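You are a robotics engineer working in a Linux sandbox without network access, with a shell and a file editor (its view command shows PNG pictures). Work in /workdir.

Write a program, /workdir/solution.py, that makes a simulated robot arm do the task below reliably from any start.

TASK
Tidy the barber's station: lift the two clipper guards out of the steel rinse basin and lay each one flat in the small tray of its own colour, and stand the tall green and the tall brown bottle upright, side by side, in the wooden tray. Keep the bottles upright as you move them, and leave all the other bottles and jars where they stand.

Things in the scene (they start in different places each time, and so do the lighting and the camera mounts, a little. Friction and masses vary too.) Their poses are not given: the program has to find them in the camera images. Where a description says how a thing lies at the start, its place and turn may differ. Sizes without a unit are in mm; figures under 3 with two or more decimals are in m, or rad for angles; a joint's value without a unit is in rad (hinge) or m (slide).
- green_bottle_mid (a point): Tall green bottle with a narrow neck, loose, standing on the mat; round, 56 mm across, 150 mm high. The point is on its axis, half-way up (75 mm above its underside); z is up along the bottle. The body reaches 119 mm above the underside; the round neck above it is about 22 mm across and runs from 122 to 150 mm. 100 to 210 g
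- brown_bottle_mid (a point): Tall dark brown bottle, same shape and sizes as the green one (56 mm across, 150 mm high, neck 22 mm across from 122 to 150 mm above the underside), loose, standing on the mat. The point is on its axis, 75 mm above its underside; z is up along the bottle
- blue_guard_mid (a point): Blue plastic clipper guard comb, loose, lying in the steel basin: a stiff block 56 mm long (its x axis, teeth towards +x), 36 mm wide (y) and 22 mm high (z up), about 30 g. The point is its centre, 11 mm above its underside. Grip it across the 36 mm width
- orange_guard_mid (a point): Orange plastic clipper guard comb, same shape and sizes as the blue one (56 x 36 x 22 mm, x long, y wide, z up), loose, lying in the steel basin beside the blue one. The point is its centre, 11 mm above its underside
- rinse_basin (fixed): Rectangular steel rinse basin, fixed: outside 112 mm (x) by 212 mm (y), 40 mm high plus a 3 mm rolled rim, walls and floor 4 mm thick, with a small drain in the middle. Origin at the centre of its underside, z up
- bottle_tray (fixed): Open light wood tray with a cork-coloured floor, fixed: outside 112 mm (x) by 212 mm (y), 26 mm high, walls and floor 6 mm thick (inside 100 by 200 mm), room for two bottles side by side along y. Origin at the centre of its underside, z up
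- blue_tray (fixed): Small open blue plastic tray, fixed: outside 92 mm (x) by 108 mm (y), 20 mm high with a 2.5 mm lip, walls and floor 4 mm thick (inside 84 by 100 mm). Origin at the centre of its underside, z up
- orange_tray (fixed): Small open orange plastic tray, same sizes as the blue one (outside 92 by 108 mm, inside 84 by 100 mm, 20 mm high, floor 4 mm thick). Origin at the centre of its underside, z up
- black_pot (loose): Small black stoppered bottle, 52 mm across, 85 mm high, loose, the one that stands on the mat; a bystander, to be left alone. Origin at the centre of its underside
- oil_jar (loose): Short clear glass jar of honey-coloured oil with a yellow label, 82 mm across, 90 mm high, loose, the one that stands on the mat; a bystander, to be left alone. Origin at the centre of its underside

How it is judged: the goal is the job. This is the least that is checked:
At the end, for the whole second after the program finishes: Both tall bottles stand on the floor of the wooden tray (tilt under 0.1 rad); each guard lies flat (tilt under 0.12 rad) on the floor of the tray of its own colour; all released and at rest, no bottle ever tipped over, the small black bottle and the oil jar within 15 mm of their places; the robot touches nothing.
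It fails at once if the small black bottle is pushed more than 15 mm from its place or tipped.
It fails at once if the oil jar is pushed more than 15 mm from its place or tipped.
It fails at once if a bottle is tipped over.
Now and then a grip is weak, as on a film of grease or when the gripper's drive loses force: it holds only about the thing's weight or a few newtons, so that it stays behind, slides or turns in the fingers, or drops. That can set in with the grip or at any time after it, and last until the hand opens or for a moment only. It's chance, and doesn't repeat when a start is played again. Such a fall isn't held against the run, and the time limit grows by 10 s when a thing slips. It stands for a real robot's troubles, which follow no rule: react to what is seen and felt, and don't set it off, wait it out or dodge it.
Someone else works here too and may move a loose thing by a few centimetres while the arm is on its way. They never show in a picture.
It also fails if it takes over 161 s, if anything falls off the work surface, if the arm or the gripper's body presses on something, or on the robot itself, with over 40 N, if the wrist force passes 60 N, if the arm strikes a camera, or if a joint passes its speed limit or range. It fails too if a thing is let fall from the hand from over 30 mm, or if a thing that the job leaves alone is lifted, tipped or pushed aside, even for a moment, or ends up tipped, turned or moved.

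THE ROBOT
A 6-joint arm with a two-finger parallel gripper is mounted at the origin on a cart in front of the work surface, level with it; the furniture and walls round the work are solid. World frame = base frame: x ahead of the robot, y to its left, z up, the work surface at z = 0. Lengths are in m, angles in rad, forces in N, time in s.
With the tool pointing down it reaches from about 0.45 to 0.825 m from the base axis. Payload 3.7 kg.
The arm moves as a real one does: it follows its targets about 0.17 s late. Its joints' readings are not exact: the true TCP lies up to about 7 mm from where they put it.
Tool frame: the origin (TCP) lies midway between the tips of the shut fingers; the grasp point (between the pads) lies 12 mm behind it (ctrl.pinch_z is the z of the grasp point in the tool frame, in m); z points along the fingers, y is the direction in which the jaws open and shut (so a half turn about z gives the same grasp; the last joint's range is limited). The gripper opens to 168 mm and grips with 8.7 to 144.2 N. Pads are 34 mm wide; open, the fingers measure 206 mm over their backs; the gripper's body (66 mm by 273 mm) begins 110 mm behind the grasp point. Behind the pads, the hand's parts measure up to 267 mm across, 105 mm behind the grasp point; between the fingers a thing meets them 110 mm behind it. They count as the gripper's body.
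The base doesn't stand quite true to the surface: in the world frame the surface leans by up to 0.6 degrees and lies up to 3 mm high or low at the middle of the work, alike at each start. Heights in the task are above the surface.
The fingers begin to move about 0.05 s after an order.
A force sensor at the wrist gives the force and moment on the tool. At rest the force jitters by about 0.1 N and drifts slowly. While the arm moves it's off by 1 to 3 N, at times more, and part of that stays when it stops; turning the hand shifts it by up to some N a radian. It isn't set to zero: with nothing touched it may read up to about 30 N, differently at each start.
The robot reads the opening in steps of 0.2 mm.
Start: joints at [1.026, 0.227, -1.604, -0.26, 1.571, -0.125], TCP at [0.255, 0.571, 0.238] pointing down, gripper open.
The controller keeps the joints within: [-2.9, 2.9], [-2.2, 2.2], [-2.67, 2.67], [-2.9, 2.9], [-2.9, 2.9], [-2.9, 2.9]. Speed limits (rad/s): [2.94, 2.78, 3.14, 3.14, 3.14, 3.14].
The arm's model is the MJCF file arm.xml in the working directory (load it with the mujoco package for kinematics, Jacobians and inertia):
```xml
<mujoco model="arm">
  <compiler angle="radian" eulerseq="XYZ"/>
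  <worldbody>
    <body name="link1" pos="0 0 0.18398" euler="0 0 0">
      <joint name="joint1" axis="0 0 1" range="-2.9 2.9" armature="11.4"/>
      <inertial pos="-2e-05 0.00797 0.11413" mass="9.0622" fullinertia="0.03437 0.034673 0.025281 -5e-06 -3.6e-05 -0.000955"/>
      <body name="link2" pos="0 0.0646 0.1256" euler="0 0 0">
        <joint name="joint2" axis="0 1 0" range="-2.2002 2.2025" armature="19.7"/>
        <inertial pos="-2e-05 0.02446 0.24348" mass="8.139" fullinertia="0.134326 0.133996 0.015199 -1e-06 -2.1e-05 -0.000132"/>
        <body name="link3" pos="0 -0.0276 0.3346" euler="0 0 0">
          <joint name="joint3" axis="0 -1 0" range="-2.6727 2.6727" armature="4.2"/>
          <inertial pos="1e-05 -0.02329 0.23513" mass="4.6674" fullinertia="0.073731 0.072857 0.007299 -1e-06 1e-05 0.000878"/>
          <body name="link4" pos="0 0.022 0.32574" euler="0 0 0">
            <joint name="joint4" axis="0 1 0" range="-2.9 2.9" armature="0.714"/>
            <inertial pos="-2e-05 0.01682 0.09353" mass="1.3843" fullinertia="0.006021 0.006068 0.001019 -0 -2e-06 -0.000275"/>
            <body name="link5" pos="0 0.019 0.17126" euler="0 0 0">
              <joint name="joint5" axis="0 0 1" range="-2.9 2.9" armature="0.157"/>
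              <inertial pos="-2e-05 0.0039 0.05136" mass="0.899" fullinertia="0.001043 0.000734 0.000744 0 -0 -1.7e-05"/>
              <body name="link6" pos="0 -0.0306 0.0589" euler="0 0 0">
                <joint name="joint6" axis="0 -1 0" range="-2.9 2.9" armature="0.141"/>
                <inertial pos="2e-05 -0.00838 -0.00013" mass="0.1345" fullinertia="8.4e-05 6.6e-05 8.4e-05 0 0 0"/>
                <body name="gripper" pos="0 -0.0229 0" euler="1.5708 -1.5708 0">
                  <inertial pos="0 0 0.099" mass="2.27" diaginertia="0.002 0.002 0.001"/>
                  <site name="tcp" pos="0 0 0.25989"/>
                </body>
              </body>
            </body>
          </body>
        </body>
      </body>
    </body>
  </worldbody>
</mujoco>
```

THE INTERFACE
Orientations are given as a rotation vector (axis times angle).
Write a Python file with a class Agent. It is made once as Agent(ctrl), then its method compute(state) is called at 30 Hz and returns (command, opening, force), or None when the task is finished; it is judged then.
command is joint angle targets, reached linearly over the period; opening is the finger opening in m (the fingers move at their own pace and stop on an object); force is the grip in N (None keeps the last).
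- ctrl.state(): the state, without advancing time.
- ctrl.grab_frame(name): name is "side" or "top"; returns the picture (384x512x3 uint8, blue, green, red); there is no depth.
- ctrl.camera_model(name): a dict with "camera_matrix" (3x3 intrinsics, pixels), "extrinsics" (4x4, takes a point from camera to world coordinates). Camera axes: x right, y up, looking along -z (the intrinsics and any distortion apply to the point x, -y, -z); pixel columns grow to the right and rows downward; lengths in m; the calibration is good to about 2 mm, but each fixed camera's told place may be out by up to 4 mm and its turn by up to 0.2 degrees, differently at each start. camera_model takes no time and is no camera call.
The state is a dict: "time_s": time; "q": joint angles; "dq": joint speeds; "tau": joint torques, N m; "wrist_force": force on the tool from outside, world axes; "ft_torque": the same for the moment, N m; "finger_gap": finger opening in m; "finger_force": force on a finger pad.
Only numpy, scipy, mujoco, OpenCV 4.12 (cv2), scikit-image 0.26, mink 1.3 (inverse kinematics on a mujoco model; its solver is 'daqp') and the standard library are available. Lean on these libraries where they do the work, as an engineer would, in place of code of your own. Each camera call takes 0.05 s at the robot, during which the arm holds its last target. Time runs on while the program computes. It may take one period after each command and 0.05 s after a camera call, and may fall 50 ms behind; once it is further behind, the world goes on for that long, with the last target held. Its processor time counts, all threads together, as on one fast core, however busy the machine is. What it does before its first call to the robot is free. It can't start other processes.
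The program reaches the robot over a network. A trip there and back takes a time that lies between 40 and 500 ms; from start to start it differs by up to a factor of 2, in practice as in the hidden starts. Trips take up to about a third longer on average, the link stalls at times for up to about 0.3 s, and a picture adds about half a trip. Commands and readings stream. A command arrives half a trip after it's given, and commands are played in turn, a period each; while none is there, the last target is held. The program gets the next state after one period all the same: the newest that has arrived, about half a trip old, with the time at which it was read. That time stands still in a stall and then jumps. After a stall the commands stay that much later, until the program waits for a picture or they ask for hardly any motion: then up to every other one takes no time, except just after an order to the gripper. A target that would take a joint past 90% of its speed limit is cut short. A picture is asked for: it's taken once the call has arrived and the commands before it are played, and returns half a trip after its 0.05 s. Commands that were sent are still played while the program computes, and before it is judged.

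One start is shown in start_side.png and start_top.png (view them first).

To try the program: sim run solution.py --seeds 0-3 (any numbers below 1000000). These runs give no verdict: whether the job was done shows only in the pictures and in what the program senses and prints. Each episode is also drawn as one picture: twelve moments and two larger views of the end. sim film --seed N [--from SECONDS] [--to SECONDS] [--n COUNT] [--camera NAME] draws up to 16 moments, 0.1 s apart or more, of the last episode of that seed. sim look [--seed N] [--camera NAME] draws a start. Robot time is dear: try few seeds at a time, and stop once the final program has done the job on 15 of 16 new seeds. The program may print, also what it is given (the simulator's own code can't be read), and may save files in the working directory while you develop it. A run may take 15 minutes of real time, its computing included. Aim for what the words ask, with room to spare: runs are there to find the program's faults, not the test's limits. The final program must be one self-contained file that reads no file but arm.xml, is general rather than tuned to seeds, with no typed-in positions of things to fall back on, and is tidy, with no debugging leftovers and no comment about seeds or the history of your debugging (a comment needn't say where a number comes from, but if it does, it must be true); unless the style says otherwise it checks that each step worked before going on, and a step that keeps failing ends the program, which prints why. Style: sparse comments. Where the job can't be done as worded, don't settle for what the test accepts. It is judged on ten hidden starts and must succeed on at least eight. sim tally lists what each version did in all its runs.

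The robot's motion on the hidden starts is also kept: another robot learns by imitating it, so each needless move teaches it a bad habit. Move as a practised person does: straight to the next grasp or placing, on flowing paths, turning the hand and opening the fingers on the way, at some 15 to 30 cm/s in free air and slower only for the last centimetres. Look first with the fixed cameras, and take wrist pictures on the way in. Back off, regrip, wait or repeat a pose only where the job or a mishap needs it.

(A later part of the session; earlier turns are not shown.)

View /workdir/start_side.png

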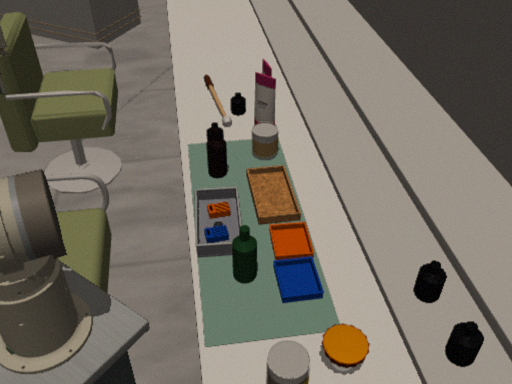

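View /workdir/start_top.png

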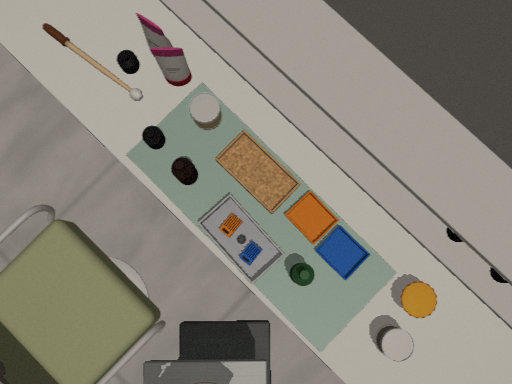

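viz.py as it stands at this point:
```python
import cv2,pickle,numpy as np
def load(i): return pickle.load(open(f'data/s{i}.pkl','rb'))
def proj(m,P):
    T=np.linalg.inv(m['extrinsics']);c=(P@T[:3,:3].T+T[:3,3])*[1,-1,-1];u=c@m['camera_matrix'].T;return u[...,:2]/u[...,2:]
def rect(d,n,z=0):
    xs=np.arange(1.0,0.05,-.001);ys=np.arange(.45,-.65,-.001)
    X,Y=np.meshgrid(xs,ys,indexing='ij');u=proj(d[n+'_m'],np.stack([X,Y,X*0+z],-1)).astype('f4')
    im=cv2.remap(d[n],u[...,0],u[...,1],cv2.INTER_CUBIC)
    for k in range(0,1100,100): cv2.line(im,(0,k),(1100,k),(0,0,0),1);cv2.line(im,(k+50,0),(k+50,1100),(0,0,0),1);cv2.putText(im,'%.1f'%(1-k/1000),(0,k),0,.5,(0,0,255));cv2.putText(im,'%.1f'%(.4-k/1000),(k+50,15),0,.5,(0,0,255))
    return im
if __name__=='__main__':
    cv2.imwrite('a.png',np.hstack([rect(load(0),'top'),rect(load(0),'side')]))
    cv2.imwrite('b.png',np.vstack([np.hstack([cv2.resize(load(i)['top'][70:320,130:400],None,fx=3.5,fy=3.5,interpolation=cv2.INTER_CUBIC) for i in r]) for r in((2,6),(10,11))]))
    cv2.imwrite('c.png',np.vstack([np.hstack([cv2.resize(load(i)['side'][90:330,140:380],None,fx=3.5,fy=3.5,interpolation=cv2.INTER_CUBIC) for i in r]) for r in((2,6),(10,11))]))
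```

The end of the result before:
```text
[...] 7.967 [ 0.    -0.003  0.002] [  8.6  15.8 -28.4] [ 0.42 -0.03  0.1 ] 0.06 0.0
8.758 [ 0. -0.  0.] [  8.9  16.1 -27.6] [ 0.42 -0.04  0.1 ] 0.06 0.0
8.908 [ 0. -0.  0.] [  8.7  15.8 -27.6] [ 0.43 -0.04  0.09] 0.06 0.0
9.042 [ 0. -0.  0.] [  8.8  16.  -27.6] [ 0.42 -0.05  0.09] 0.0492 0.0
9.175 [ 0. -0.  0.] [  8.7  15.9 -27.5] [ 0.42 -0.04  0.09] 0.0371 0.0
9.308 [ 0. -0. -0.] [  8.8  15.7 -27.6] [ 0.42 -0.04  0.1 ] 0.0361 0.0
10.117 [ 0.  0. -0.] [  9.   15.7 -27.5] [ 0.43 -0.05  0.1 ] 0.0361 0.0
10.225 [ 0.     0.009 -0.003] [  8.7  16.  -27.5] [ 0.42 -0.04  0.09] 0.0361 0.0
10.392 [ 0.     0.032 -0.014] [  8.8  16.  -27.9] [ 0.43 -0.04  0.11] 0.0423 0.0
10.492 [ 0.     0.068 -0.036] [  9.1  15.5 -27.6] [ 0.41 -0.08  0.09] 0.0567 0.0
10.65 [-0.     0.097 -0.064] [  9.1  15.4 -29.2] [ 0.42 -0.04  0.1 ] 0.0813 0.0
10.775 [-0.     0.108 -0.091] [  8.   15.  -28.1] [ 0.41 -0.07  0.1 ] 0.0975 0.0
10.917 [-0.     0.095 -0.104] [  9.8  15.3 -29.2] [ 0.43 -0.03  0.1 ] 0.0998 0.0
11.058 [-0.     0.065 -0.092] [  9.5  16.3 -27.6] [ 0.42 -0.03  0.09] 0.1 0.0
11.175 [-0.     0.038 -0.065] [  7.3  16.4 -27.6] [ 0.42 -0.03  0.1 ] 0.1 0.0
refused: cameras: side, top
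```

```bash
cd /workdir; cat > feat.py <<'E'
from viz import *
def norm(im):
    f=cv2.GaussianBlur(im,(0,0),.6).astype('f4')
    c=f[40:350,120:420]
    lo=np.percentile(cv2.blur(c,(5,5)).reshape(-1,3),.2,axis=0)
    px=c[::3,::3].reshape(-1,3); g=px.min(1); hi=np.median(px[g>np.percentile(g,70)],0)
    return (f-lo)/(hi-lo),lo,hi
P,L=pickle.load(open('data/m0.pkl','rb'))
D=[load(i) for i in (2,5,6,8,10,11)]+[P[2],P[8]]
for n in('top','side'):
  rows=[]
  for d in D:
    f,lo,hi=norm(d[n]);print(n,lo.round(),hi.round());f=f[70:330,130:400];b,g,r=f.transpose(2,0,1);mx=np.maximum(f.max(2),0)+.1
    fs=[1-np.maximum(r,b)/.6,(b-r)/mx,(r-b)/mx]
    rows.append(np.vstack([(f.clip(0,1.2)*210).astype('u1')]+[cv2.applyColorMap((x.clip(0,1)*255).astype('u1'),cv2.COLORMAP_JET) for x in fs]))
  cv2.imwrite(n+'_all.png',np.hstack(rows))
E
python feat.py
```

View /workdir/top_all.png

View /workdir/side_all.png

```text
top [12. 13. 12.] [168. 174. 176.]
top [12. 13. 15.] [159. 158. 157.]
top [28. 27. 28.] [144. 145. 146.]
top [13. 15. 17.] [164. 163. 161.]
top [42. 45. 47.] [166. 171. 174.]
top [11. 11. 11.] [166. 169. 170.]
top [15. 16. 16.] [171. 175. 176.]
top [17. 16. 16.] [165. 169. 169.]
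side [0. 4. 5.] [175. 177. 177.]
side [0. 3. 5.] [154. 151. 152.]
side [0. 4. 4.] [146. 142. 144.]
side [12. 23. 23.] [166. 161. 158.]
side [17. 33. 26.] [150. 160. 165.]
side [20. 26. 26.] [158. 161. 163.]
side [0. 5. 5.] [174. 176. 177.]
side [0. 5. 4.] [178. 180. 181.]
```

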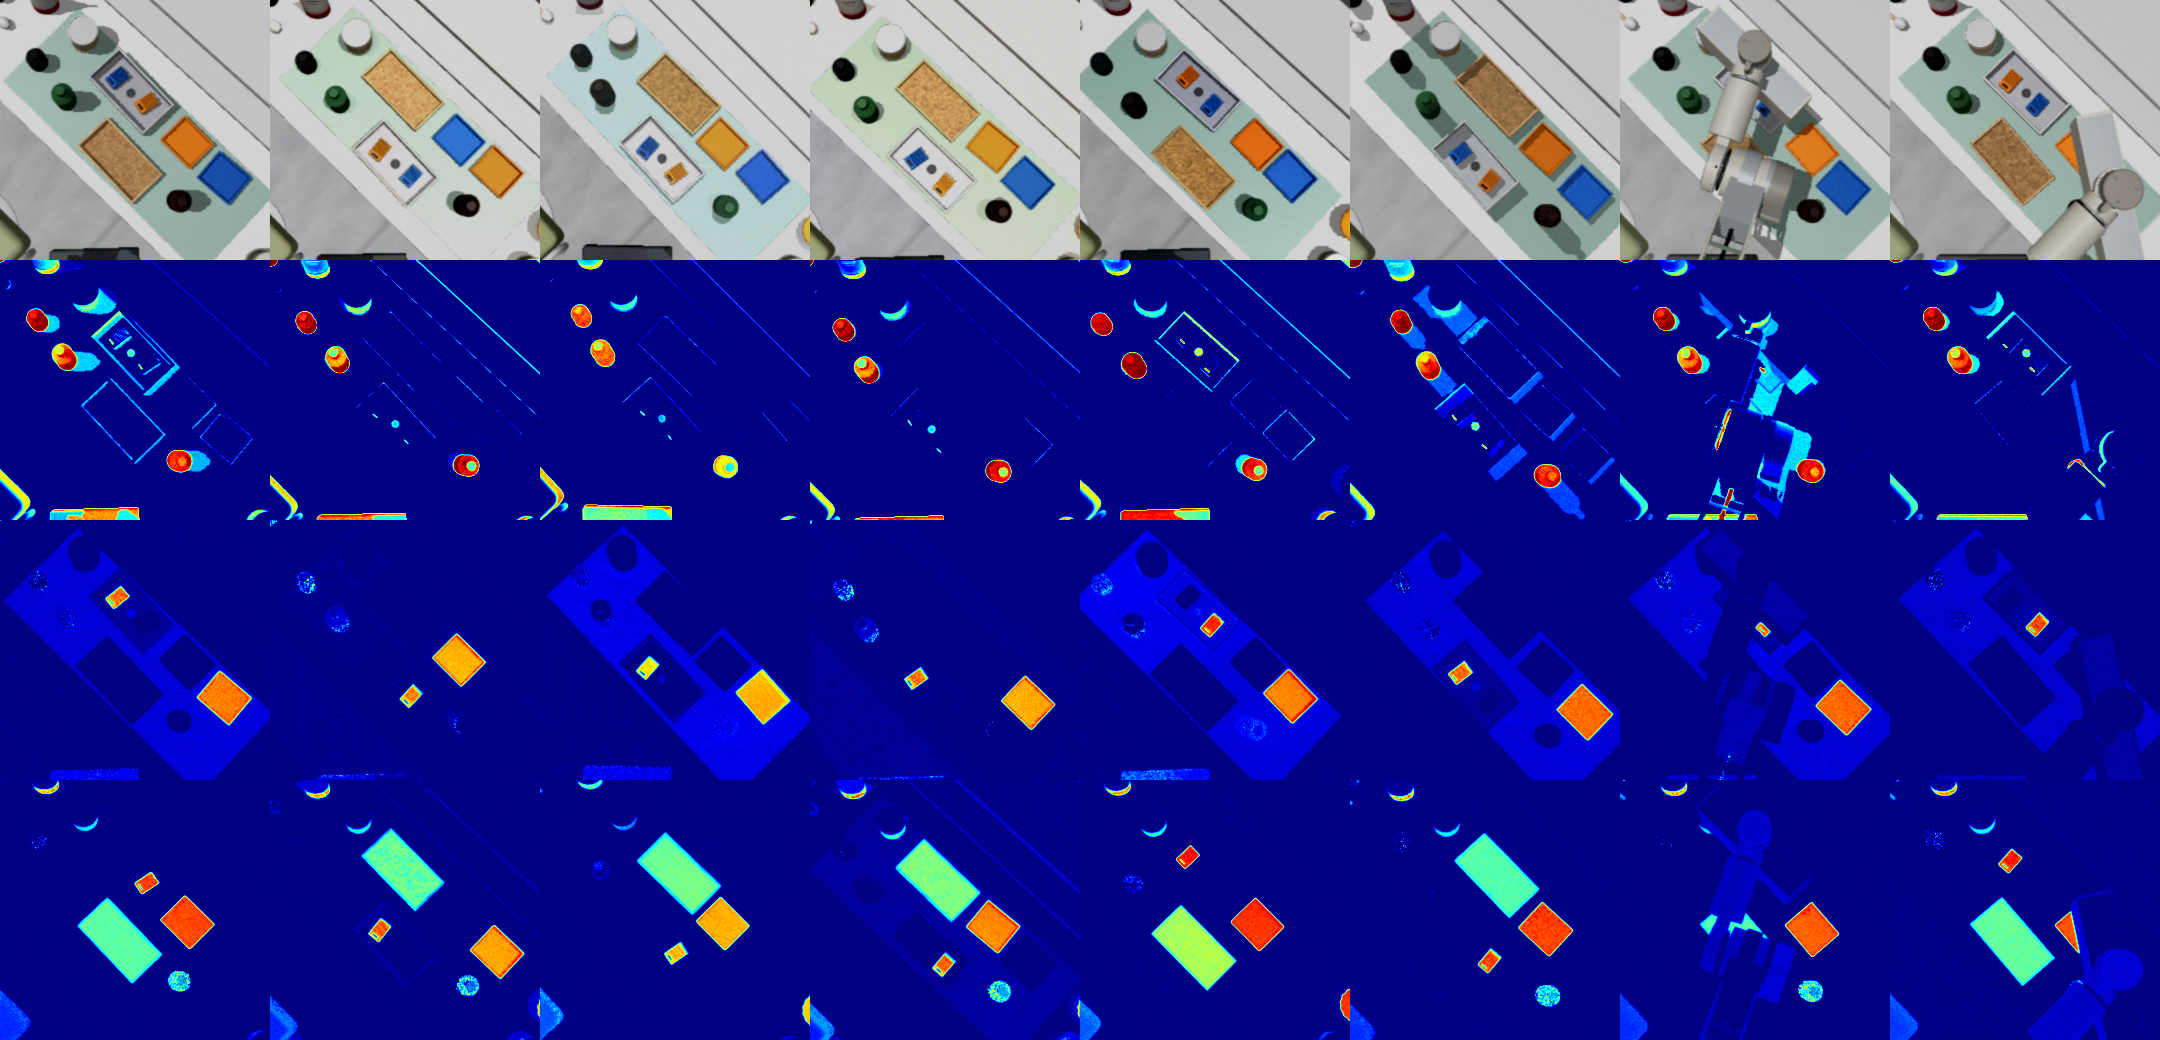

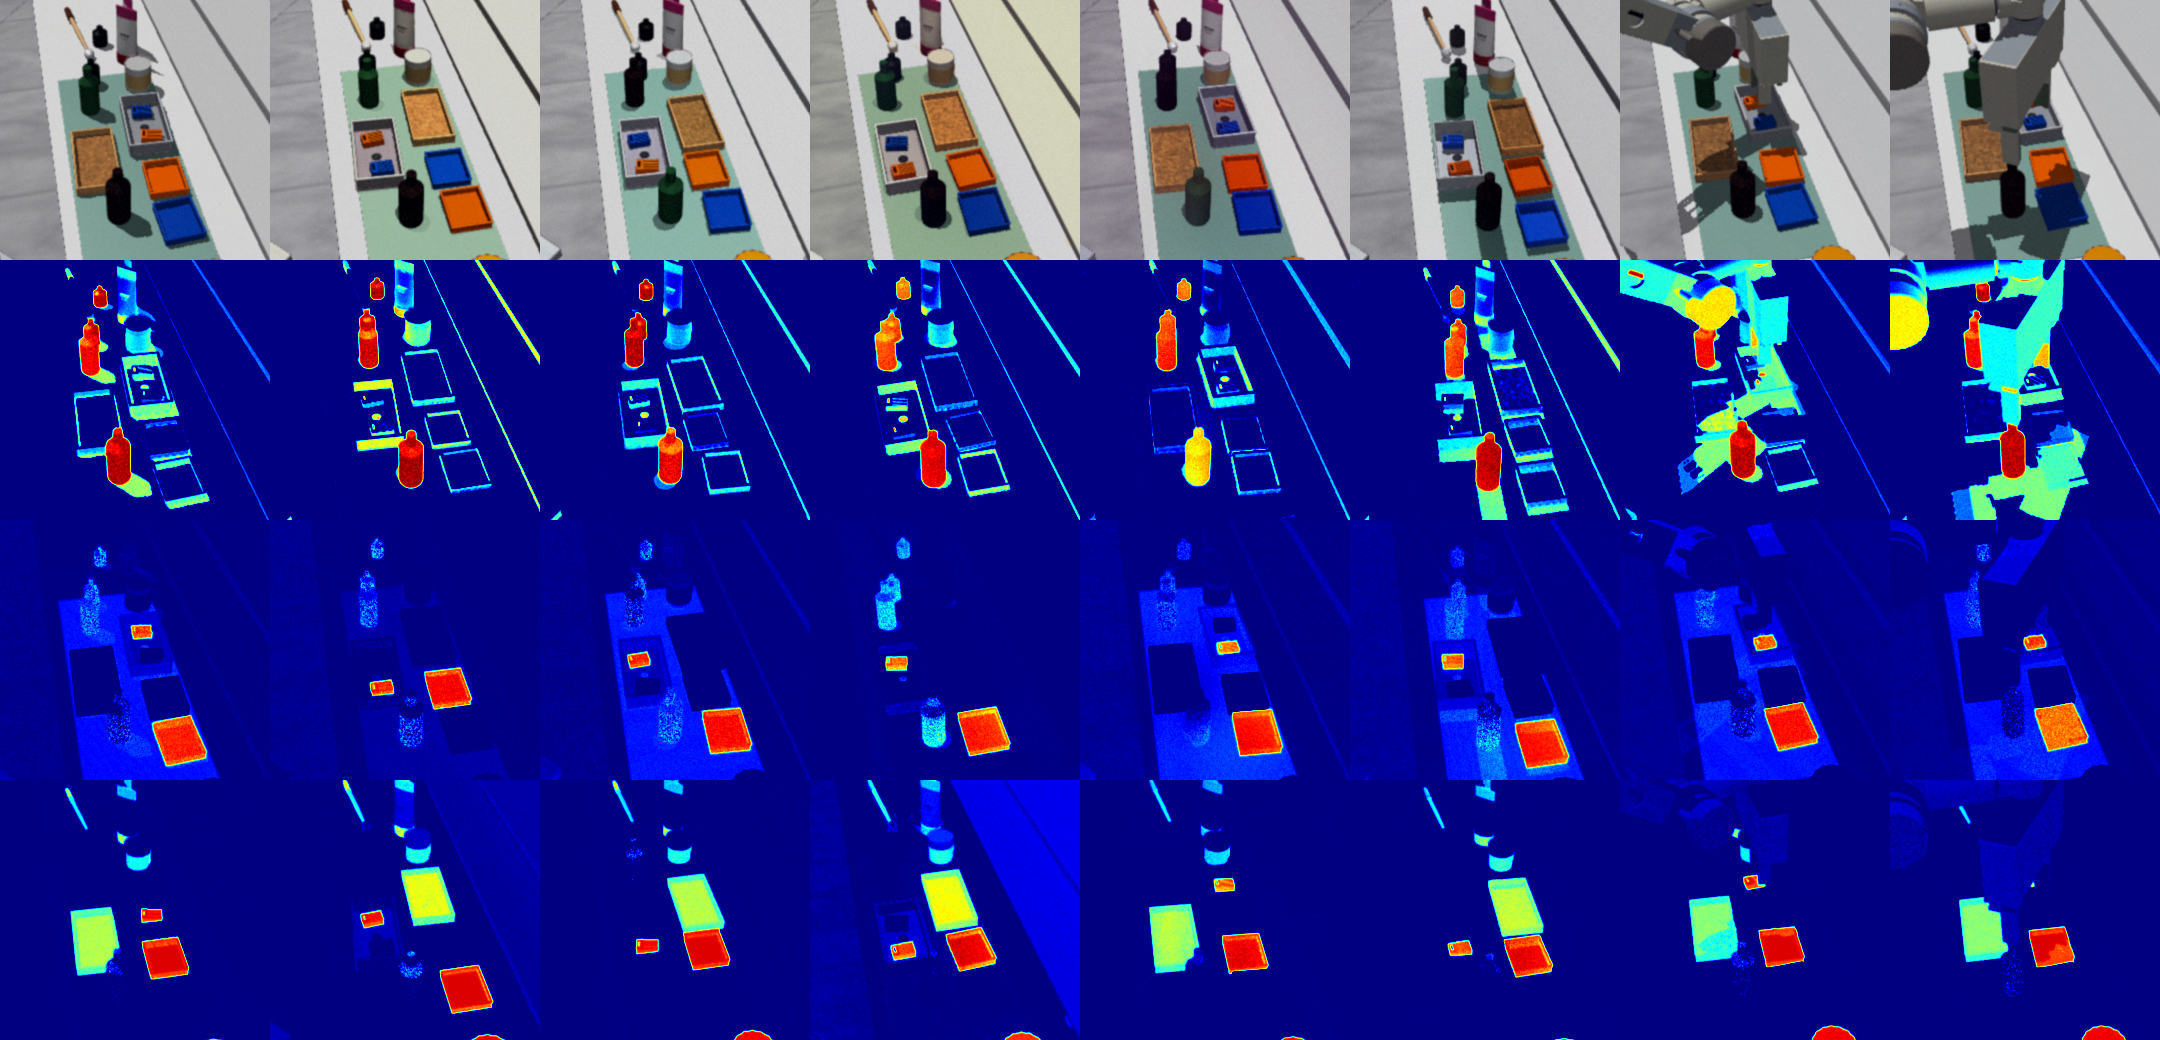

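```bash
cd /workdir; cat > percep.py <<'E'
"""Tidy the barber's station: two tall bottles into the wooden tray, two guards into their trays."""
from dataclasses import dataclass
from itertools import product

import cv2
import mink
import mujoco
import numpy as np
from scipy.ndimage import uniform_filter1d
from skimage.feature import peak_local_max

cv2.setNumThreads(1)


class GiveUp(Exception):
    pass


# ---------------------------------------------------------------- shapes
# A shape is a list of convex point sets. A pose is (x, y, z of the underside, yaw).

def rot(yaw):
    c, s = np.cos(yaw), np.sin(yaw)
    return np.array([[c, -s, 0], [s, c, 0], [0, 0, 1]])


def placed(points, pose):
    return points @ rot(pose[3]).T + pose[:3]


def local(points, pose):
    return (points - pose[:3]) @ rot(pose[3])


def nearest_turn(yaw, to):
    """The equivalent of yaw, under half turns, that is closest to `to`."""
    return yaw + np.pi * np.round((to - yaw) / np.pi)


def box(lx, ly, top, bottom=0.0):
    return np.array(list(product((-lx / 2, lx / 2), (-ly / 2, ly / 2), (bottom, top))))


def lathe(*rings):
    turn = np.linspace(0, 2 * np.pi, 20, endpoint=False)
    return np.array([(r * np.cos(a), r * np.sin(a), z) for r, z in rings for a in turn])


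BOTTLE = [lathe((0.026, 0), (0.028, 0.004), (0.028, 0.105), (0.012, 0.122)), lathe((0.011, 0.122), (0.011, 0.15))]
POT = [lathe((0.026, 0), (0.026, 0.058), (0.01, 0.07)), lathe((0.009, 0.07), (0.009, 0.085))]
GUARD = [box(0.056, 0.036, 0.022)]
BASIN_RIM = [box(0.112, 0.212, 0.043, 0.042)]


@dataclass
class Tray:
    size: tuple
    wall: float
    pose: np.ndarray = None

    @property
    def shape(self):
        return [box(*self.size)]

    @property
    def inner(self):
        return np.array(self.size[:2]) / 2 - self.wall

    def room(self, points):
        """Least distance from the points to the walls; negative if any lies outside."""
        return np.min(self.inner - np.abs(local(points, self.pose)[..., :2]))


# ---------------------------------------------------------------- vision

class Camera:
    def __init__(self, model, image):
        self.matrix = np.array(model["camera_matrix"])
        self.axes = np.array(model["extrinsics"])[:3, :3] * [1, -1, -1]
        self.origin = np.array(model["extrinsics"])[:3, 3]
        rows, cols = image.shape[:2]
        middle = cv2.blur(image, (5, 5))[rows // 8:-rows // 8:2, cols // 4:-cols // 4:2].reshape(-1, 3)
        level = middle.min(axis=1)
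        self.black = np.percentile(middle, 0.2, axis=0).astype(np.float32)
        self.white = np.median(middle[level >= np.percentile(level, 70)], axis=0).astype(np.float32)

    def project(self, points):
        p = (points - self.origin) @ (self.axes @ self.matrix.T)
        return p[..., :2] / p[..., 2:]

    def on_plane(self, pixels, z):
        rays = np.c_[pixels, np.ones(len(pixels))] @ np.linalg.inv(self.matrix).T @ self.axes.T
        return self.origin + rays * (z - self.origin[2]) / rays[:, 2:]


def sample(image, pixels):
    return cv2.remap(image, pixels.astype(np.float32), None, cv2.INTER_LINEAR)


class View:
    """One picture, as maps of how much each pixel looks like each kind of thing."""

    def __init__(self, camera, image):
        self.camera = camera
        self.image = image
        level = (cv2.GaussianBlur(image.astype(np.float32), (0, 0), 0.6) - camera.black) / (camera.white - camera.black)
        b, g, r = cv2.split(np.maximum(level, 0))
        self.bright = np.maximum(r, b)
        self.warm = (r - b) / (np.maximum(self.bright, g) + 0.1)
        lit = np.clip(self.bright / 0.1 - 0.7, 0, 1)
        self.maps = {
            "dark": np.clip((0.45 - self.bright) / 0.4, 0, 1),
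            "blue": np.clip((-self.warm - 0.15) / 0.5, 0, 1) * lit,
            "orange": np.clip((self.warm - 0.15) / 0.5, 0, 1) * lit,
            "rim": 4 * cv2.morphologyEx(np.minimum(r, b), cv2.MORPH_TOPHAT, np.ones((5, 5))),
        }
        self.hidden = np.zeros_like(r)

    def mask(self, parts, grow=0):
        mask = np.zeros_like(self.hidden)
        for part in parts:
            hull = cv2.convexHull(np.round(self.camera.project(part)).astype(np.int32))
            cv2.fillConvexPoly(mask, hull, 1.0)
        return cv2.dilate(mask, np.ones((2 * grow + 1, 2 * grow + 1)))

    def outline(self, shape, pose):
        """World points along the silhouette, and their outward normals in the picture."""
        parts = [placed(part, pose) for part in shape]
        pixels = [self.camera.project(part).astype(np.float32) for part in parts]
        orders = [cv2.convexHull(p, returnPoints=False)[:, 0] for p in pixels]
        points, normals = [], []
        for i, order in enumerate(orders):
            loop = np.r_[order, order[0]]
            edges = np.diff(pixels[i][loop], axis=0)
            lengths = np.linalg.norm(edges, axis=1)
            along = np.r_[0, np.cumsum(lengths)]
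            at = np.linspace(0, along[-1], int(min(along[-1] / 2, 70)), endpoint=False)
            spots = np.column_stack([np.interp(at, along, c) for c in parts[i][loop].T])
            edge = np.searchsorted(along, at, side="right") - 1
            keep = np.ones(len(at), bool)
            for j in set(range(len(parts))) - {i}:
                keep &= [cv2.pointPolygonTest(pixels[j][orders[j]], tuple(p), True) < -0.5
                         for p in self.camera.project(spots)]
            points.append(spots[keep])
            normals.append((edges[edge, ::-1] * [1, -1] / lengths[edge, None])[keep])
        return np.vstack(points), np.vstack(normals)

    def match(self, key, shape, pose, shifts, width, hidden):
        """For each shift of the pose: the contrast across the seen outline, and the share that is seen."""
        points, normals = self.outline(shape, pose)
        pixels = self.camera.project(points + shifts[:, None])
        inside, outside = (0, 2 * width) if key == "rim" else (width, width)
        step = sample(self.maps[key], pixels - inside * normals) - sample(self.maps[key], pixels + outside * normals)
        seen = 1 - sample(hidden, pixels)
        return (np.tanh(step / 0.5) * seen).mean(axis=1), seen.mean(axis=1)

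    def fit(self, key, shape, pose, reach=0.008, turn=0.0, hidden=None):
        """Coarse-to-fine outline search round a pose. Returns the pose, its contrast and its seen share."""
        hidden = self.hidden if hidden is None else hidden
        pose = np.array(pose, float)
        size = np.abs(shape[0][:, :2]).max()
        for step in (0.003, 0.001, 0.0004):
            ticks = step * np.arange(-np.ceil(reach / step), np.ceil(reach / step) + 1)
            shifts = np.array(list(product(ticks, ticks, [0])))
            turn_step = 1.3 * step / size
            turns = turn_step * np.arange(-np.ceil(turn / turn_step), np.ceil(turn / turn_step) + 1)
            best = []
            for yaw in turns:
                contrast, seen = self.match(key, shape, pose + [0, 0, 0, yaw], shifts, 1 + 200 * step, hidden)
                merit = contrast + 0.3 * (1 - seen)
                k = merit.argmax()
                best.append((merit[k], np.r_[shifts[k], yaw], contrast[k], seen[k]))
            _, change, contrast, seen = max(best, key=lambda entry: entry[0])
            pose += change
            reach, turn = step, turn and turn_step * 0.6
        return pose, contrast / max(seen, 0.05), seen

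    def filled(self, key, shape, pose):
        return np.median(self.maps[key][self.mask([placed(part, pose) for part in shape]) > 0])

    def rectangles(self, mask, z):
        """Pose (long side along x), length and width of each blob, taken to lie at height z."""
        found = []
        for contour in cv2.findContours(mask.astype(np.uint8), cv2.RETR_EXTERNAL, cv2.CHAIN_APPROX_NONE)[0]:
            if len(contour) > 15:
                flat = self.camera.on_plane(contour[:, 0], z)[:, :2].astype(np.float32)
                (x, y), (a, b), angle = cv2.minAreaRect(flat)
                if within_reach((x, y)):
                    yaw = np.radians(angle) + (np.pi / 2 if b > a else 0)
                    found.append((np.array([x, y, 0, yaw]), max(a, b), min(a, b)))
        return found


def within_reach(position):
    return 0.38 < np.hypot(position[0], position[1]) < 0.87


def find_block(view, mask, key, shape, name, z=0.0):
    """The pose of the blob in the mask that has the size of a box shape."""
    lx, ly, height = np.ptp(shape[0], axis=0)
    blobs = view.rectangles(mask, z + height)
    errors = [abs(length / max(lx, ly) - 1) + abs(width / min(lx, ly) - 1) for _, length, width in blobs]
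    if not blobs or min(errors) > 0.4:
        raise GiveUp(f"cannot find the {name}")
    pose = blobs[np.argmin(errors)][0] + [0, 0, z, np.pi / 2 if ly > lx else 0]
    return view.fit(key, shape, pose, 0.005, 0.05)[0]


def find_bottles(top, side):
    """Poses of the two tall bottles, and of the small dark ones within reach."""
    core = cv2.erode(cv2.blur(top.maps["dark"], (7, 7)), np.ones((7, 7)))
    peaks = peak_local_max(cv2.blur(core, (5, 5)), min_distance=8, threshold_abs=0.3)
    found = []
    for x, y, _ in top.camera.on_plane(peaks[:, ::-1], 0.06):
        if within_reach((x, y)):
            pose, contrast, _ = top.fit("dark", BOTTLE, (x, y, 0, 0), 0.015)
            small, small_contrast, _ = top.fit("dark", POT, (x, y, 0, 0), 0.015)
            tall = contrast - small_contrast + side.fit("dark", BOTTLE, pose, 0.012)[1]
            if max(contrast, small_contrast) > 0.4 and all(np.linalg.norm(pose - f[1]) > 0.03 for f in found):
                found.append((tall, pose, small))
    found.sort(key=lambda entry: -entry[0])
    print([round(float(f[0]),2) for f in found]) #DBG
    if len(found) < 2 or found[1][0] < 0.25:
        raise GiveUp("cannot find both tall bottles")
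    return [entry[1] for entry in found[:2]], [entry[2] for entry in found[2:]]
E
cat > t1.py <<'E'
from percep import *
from viz import load
import time,sys
np.set_printoptions(precision=1,suppress=True,linewidth=200)
ims={'top':[],'side':[]};Z=[]
for i in range(12):
    d=load(i);t=time.process_time()
    top,side=[View(Camera(d[n+'_m'],d[n]),d[n]) for n in('top','side')]
    O=[]
    small=[box(.096,.112,.0225,.02)]; small=[np.vstack([small[0],box(.092,.108,.02)])]
    for c,m in(('blue',-top.warm>.4),('orange',top.warm>.6)):
        m=m&(top.bright>.2)
        O.append((c,small,find_block(top,m,c,small,c)))
        O.append((c,GUARD,find_block(top,top.maps[c]>.5,c,GUARD,c,.004)))
    wood=[box(.112,.212,.026)]
    m=cv2.morphologyEx(((top.warm>.25)&(top.mask([placed(small[0],O[2][2])],2)==0)).astype('u1'),cv2.MORPH_OPEN,np.ones((3,3)))
    O.append(('orange',wood,find_block(top,m,'orange',wood,'wood')))
    g=(O[1][2]+O[3][2])/2;g[2]=0;g[3]=O[4][2][3]
    b,c,_=top.fit('rim',BASIN_RIM,g,.025,.25);O.append(('rim',BASIN_RIM,b))
    B,P=find_bottles(top,side);O+=[('dark',BOTTLE,x) for x in B]
    print(i,'t',round(time.process_time()-t,2),'rim',round(c,2),[(local(O[k][2][:3],b)[:2]*1e3,round(nearest_turn(O[k][2][3]-b[3],0),2).item()) for k in(1,3)])
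    S=[side.fit(k,s,p,.014,.05*(s is not BOTTLE)) for k,s,p in O]
    print('   ',*[f"{((s[0]-o[2])[:3]@rot(np.pi/4))[:2]*1e3}{s[1]:.2f}" for s,o in zip(S,O)])
    for s,o in [(S[k],O[k]) for k in (0,2,4,5)]:
        h=.03;a=o[2][:3]+[0,0,h];bb=s[0][:3]+[0,0,h];v1=a-top.camera.origin;v2=bb-side.camera.origin
        tt=np.linalg.lstsq(np.c_[v1,-v2],side.camera.origin-top.camera.origin,rcond=None)[0];X=(top.camera.origin+v1*tt[0]+side.camera.origin+v2*tt[1])/2;Z.append([X[0],X[1],X[2]-h,i])
    for n,v,ps in(('top',top,[o[2] for o in O]),('side',side,[s[0] for s in S])):
        im=cv2.resize(d[n],None,fx=3,fy=3,interpolation=cv2.INTER_CUBIC)
        for (k,s,_),p in list(zip(O,ps))+([((0,POT,0),p) for p in P]):
            for u in v.camera.project(v.outline(s,p)[0]): cv2.circle(im,tuple(np.round(u*3+1).astype(int)),1,(255,0,255) if s is not POT else (0,255,255),-1)
        ims[n].append(im[240:960,420:1170])
Z=np.array(Z);A=np.c_[Z[:,0]-.55,Z[:,1]+.2,np.ones(len(Z))];print(np.linalg.lstsq(A,Z[:,2],rcond=None)[0]*1e3,Z[:,2].reshape(12,4).mean(1)*1e3)
for n in ims: cv2.imwrite(n+'_all.png',np.vstack([np.hstack([ims[n][k] for k in r]) for r in((1,4,5),(6,10,11))]))
E
OMP_NUM_THREADS=1 python t1.py
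```

View /workdir/top_all.png

View /workdir/side_all.png

```text
[1.22, 0.87, -0.35]
0 t 0.08 rim 0.49 [(array([ 4. , 44.9]), 0.03), (array([  9.3, -51.5]), 0.03)]
    [-5.7  5.7]0.91 [-3.7  5.7]0.85 [-3.1  5.4]0.82 [-5.4  6.8]0.92 [-2.8  5.1]0.64 [-7.5  5.2]0.58 [-4.2  5.7]0.88 [-5.8  5.2]0.63
[1.17, 1.09, -0.16]
1 t 0.09 rim 0.21 [(array([-28.3,  50.7]), 0.18), (array([-17.8, -48.6]), -0.14)]
    [-3.4 -8.5]0.94 [-1.  -9.5]0.79 [-4.  -8.2]0.93 [-3.1 -8.2]0.92 [-1.1 -8.8]0.73 [-6.5 -4.2]0.35 [-3.8 -8.9]0.85 [ 0.1 -9.2]0.81
[1.14, 0.85, -0.26]
2 t 0.09 rim 0.73 [(array([ -1.1, -54.3]), -0.06), (array([-10. ,  50.8]), -0.17)]
    [4.  3.1]0.93 [7.2 4.4]0.94 [4.7 3.3]0.95 [7.8 3. ]0.73 [6.8 4. ]0.66 [4.4 4.9]0.81 [4.1 3.8]0.88 [9.2 3.5]0.66
[1.14, 1.04, -0.21]
3 t 0.08 rim 0.2 [(array([-25.3, -61.9]), 0.18), (array([-17.5,  36.1]), -0.18)]
    [2.4 0.4]0.93 [ 1.8 -0.4]0.86 [1.8 0.4]0.92 [ 6.6 -1. ]0.71 [4.2 0. ]0.66 [14.7  4. ]0.34 [1.8 1. ]0.88 [ 0.7 -0.7]0.73
[0.94, 0.93, -0.28]
4 t 0.07 rim 0.22 [(array([-24. , -49.5]), -0.0), (array([-13.9,  52.1]), -0.09)]
    [-1.4 -4.2]0.93 [ 1.1 -3.1]0.91 [ 9.9 -4.2]0.66 [ 3.1 -4. ]0.73 [ 1.7 -3.1]0.64 [ -4.1 -17.7]0.56 [-1.  -3.3]0.68 [-2.  -4.2]0.87
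[1.14, 0.84, -0.2]
5 t 0.09 rim 0.23 [(array([-20.2,  50.9]), 0.07), (array([ -7.6, -56.3]), 0.12)]
    [ 2.4 -1. ]0.93 [ 4.9 -0.7]0.66 [ 0.8 -1.4]0.93 [ 5.1 -0. ]0.91 [ 5.1 -0.3]0.78 [  4.9 -13.4]0.68 [ 0.7 -0.7]0.89 [7.6 0.3]0.63
[0.98, 0.94, -0.23]
6 t 0.08 rim 0.31 [(array([ 10.5, -45.9]), 0.1), (array([ 1.2, 55.2]), -0.19)]
    [4.5 1.1]0.93 [ 8.8 -0.3]0.89 [6.9 0.4]0.88 [ 8.9 -0.7]0.66 [ 4.9 -0.7]0.59 [7.1 0. ]0.65 [5.5 0.7]0.85 [ 7.8 -1. ]0.72
[1.21, 0.9, -0.27]
7 t 0.07 rim 0.33 [(array([ 1.8, 50.6]), -0.2), (array([ 10.1, -51.5]), 0.07)]
    [-1.3  3.5]0.89 [1.4 2.8]0.62 [-0.7  3.5]0.89 [0.4 3.8]0.85 [1.7 4. ]0.75 [-0.4  4.7]0.57 [-1.3  3.5]0.90 [4.9 3.5]0.67
[1.13, 0.88, -0.22]
8 t 0.08 rim 0.54 [(array([  8.7, -48.1]), -0.22), (array([ 8.8, 51.5]), 0.05)]
    [-2.4 -4.7]0.92 [-0.4 -5.2]0.81 [-2.4 -5.2]0.94 [ 0.3 -5.9]0.89 [-1.7 -5.4]0.83 [-2.1 -4.4]0.76 [-2.  -4.5]0.88 [-3.  -4.9]0.64
[1.03, 0.77, -0.34]
9 t 0.09 rim 0.24 [(array([-25.7,  47.6]), 0.13), (array([-23.2, -56.2]), 0.16)]
    [-6.2  8.5]0.91 [-1.7  7.4]0.84 [-5.7  8.8]0.68 [-2.   8.5]0.89 [-4.   9.6]0.71 [-3.3 -9.2]0.66 [-4.5  7.4]0.84 [-4.   9.6]0.60
[1.07, 1.03, -0.26]
10 t 0.08 rim 0.5 [(array([ 6.5, 52.1]), -0.02), (array([ -7.3, -48.4]), -0.06)]
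    [-0.6  2.8]0.92 [8.1 1.8]0.65 [7.1 2.5]0.68 [2.5 4. ]0.90 [4.  3.1]0.66 [1.8 3.8]0.58 [4.8 4.2]0.72 [1.1 2.5]0.75
[1.24, 0.82, -0.25]
11 t 0.09 rim 0.46 [(array([  7.6, -49.1]), -0.1), (array([-0.8, 55.4]), 0.12)]
    [ 9.6 -4.5]0.91 [14.  -3.5]0.93 [11.  -4.5]0.95 [15.1 -4.7]0.67 [13.3 -4. ]0.80 [11.  -3.1]0.52 [10.9 -3.8]0.87 [ 6.4 -2.1]0.61
[-6.1  7.4  2. ] [-5.1 -3.1  4.8  5.5  2.4  3.6  6.  -0.4 -1.9 -5.1  2.8 11.5]
```

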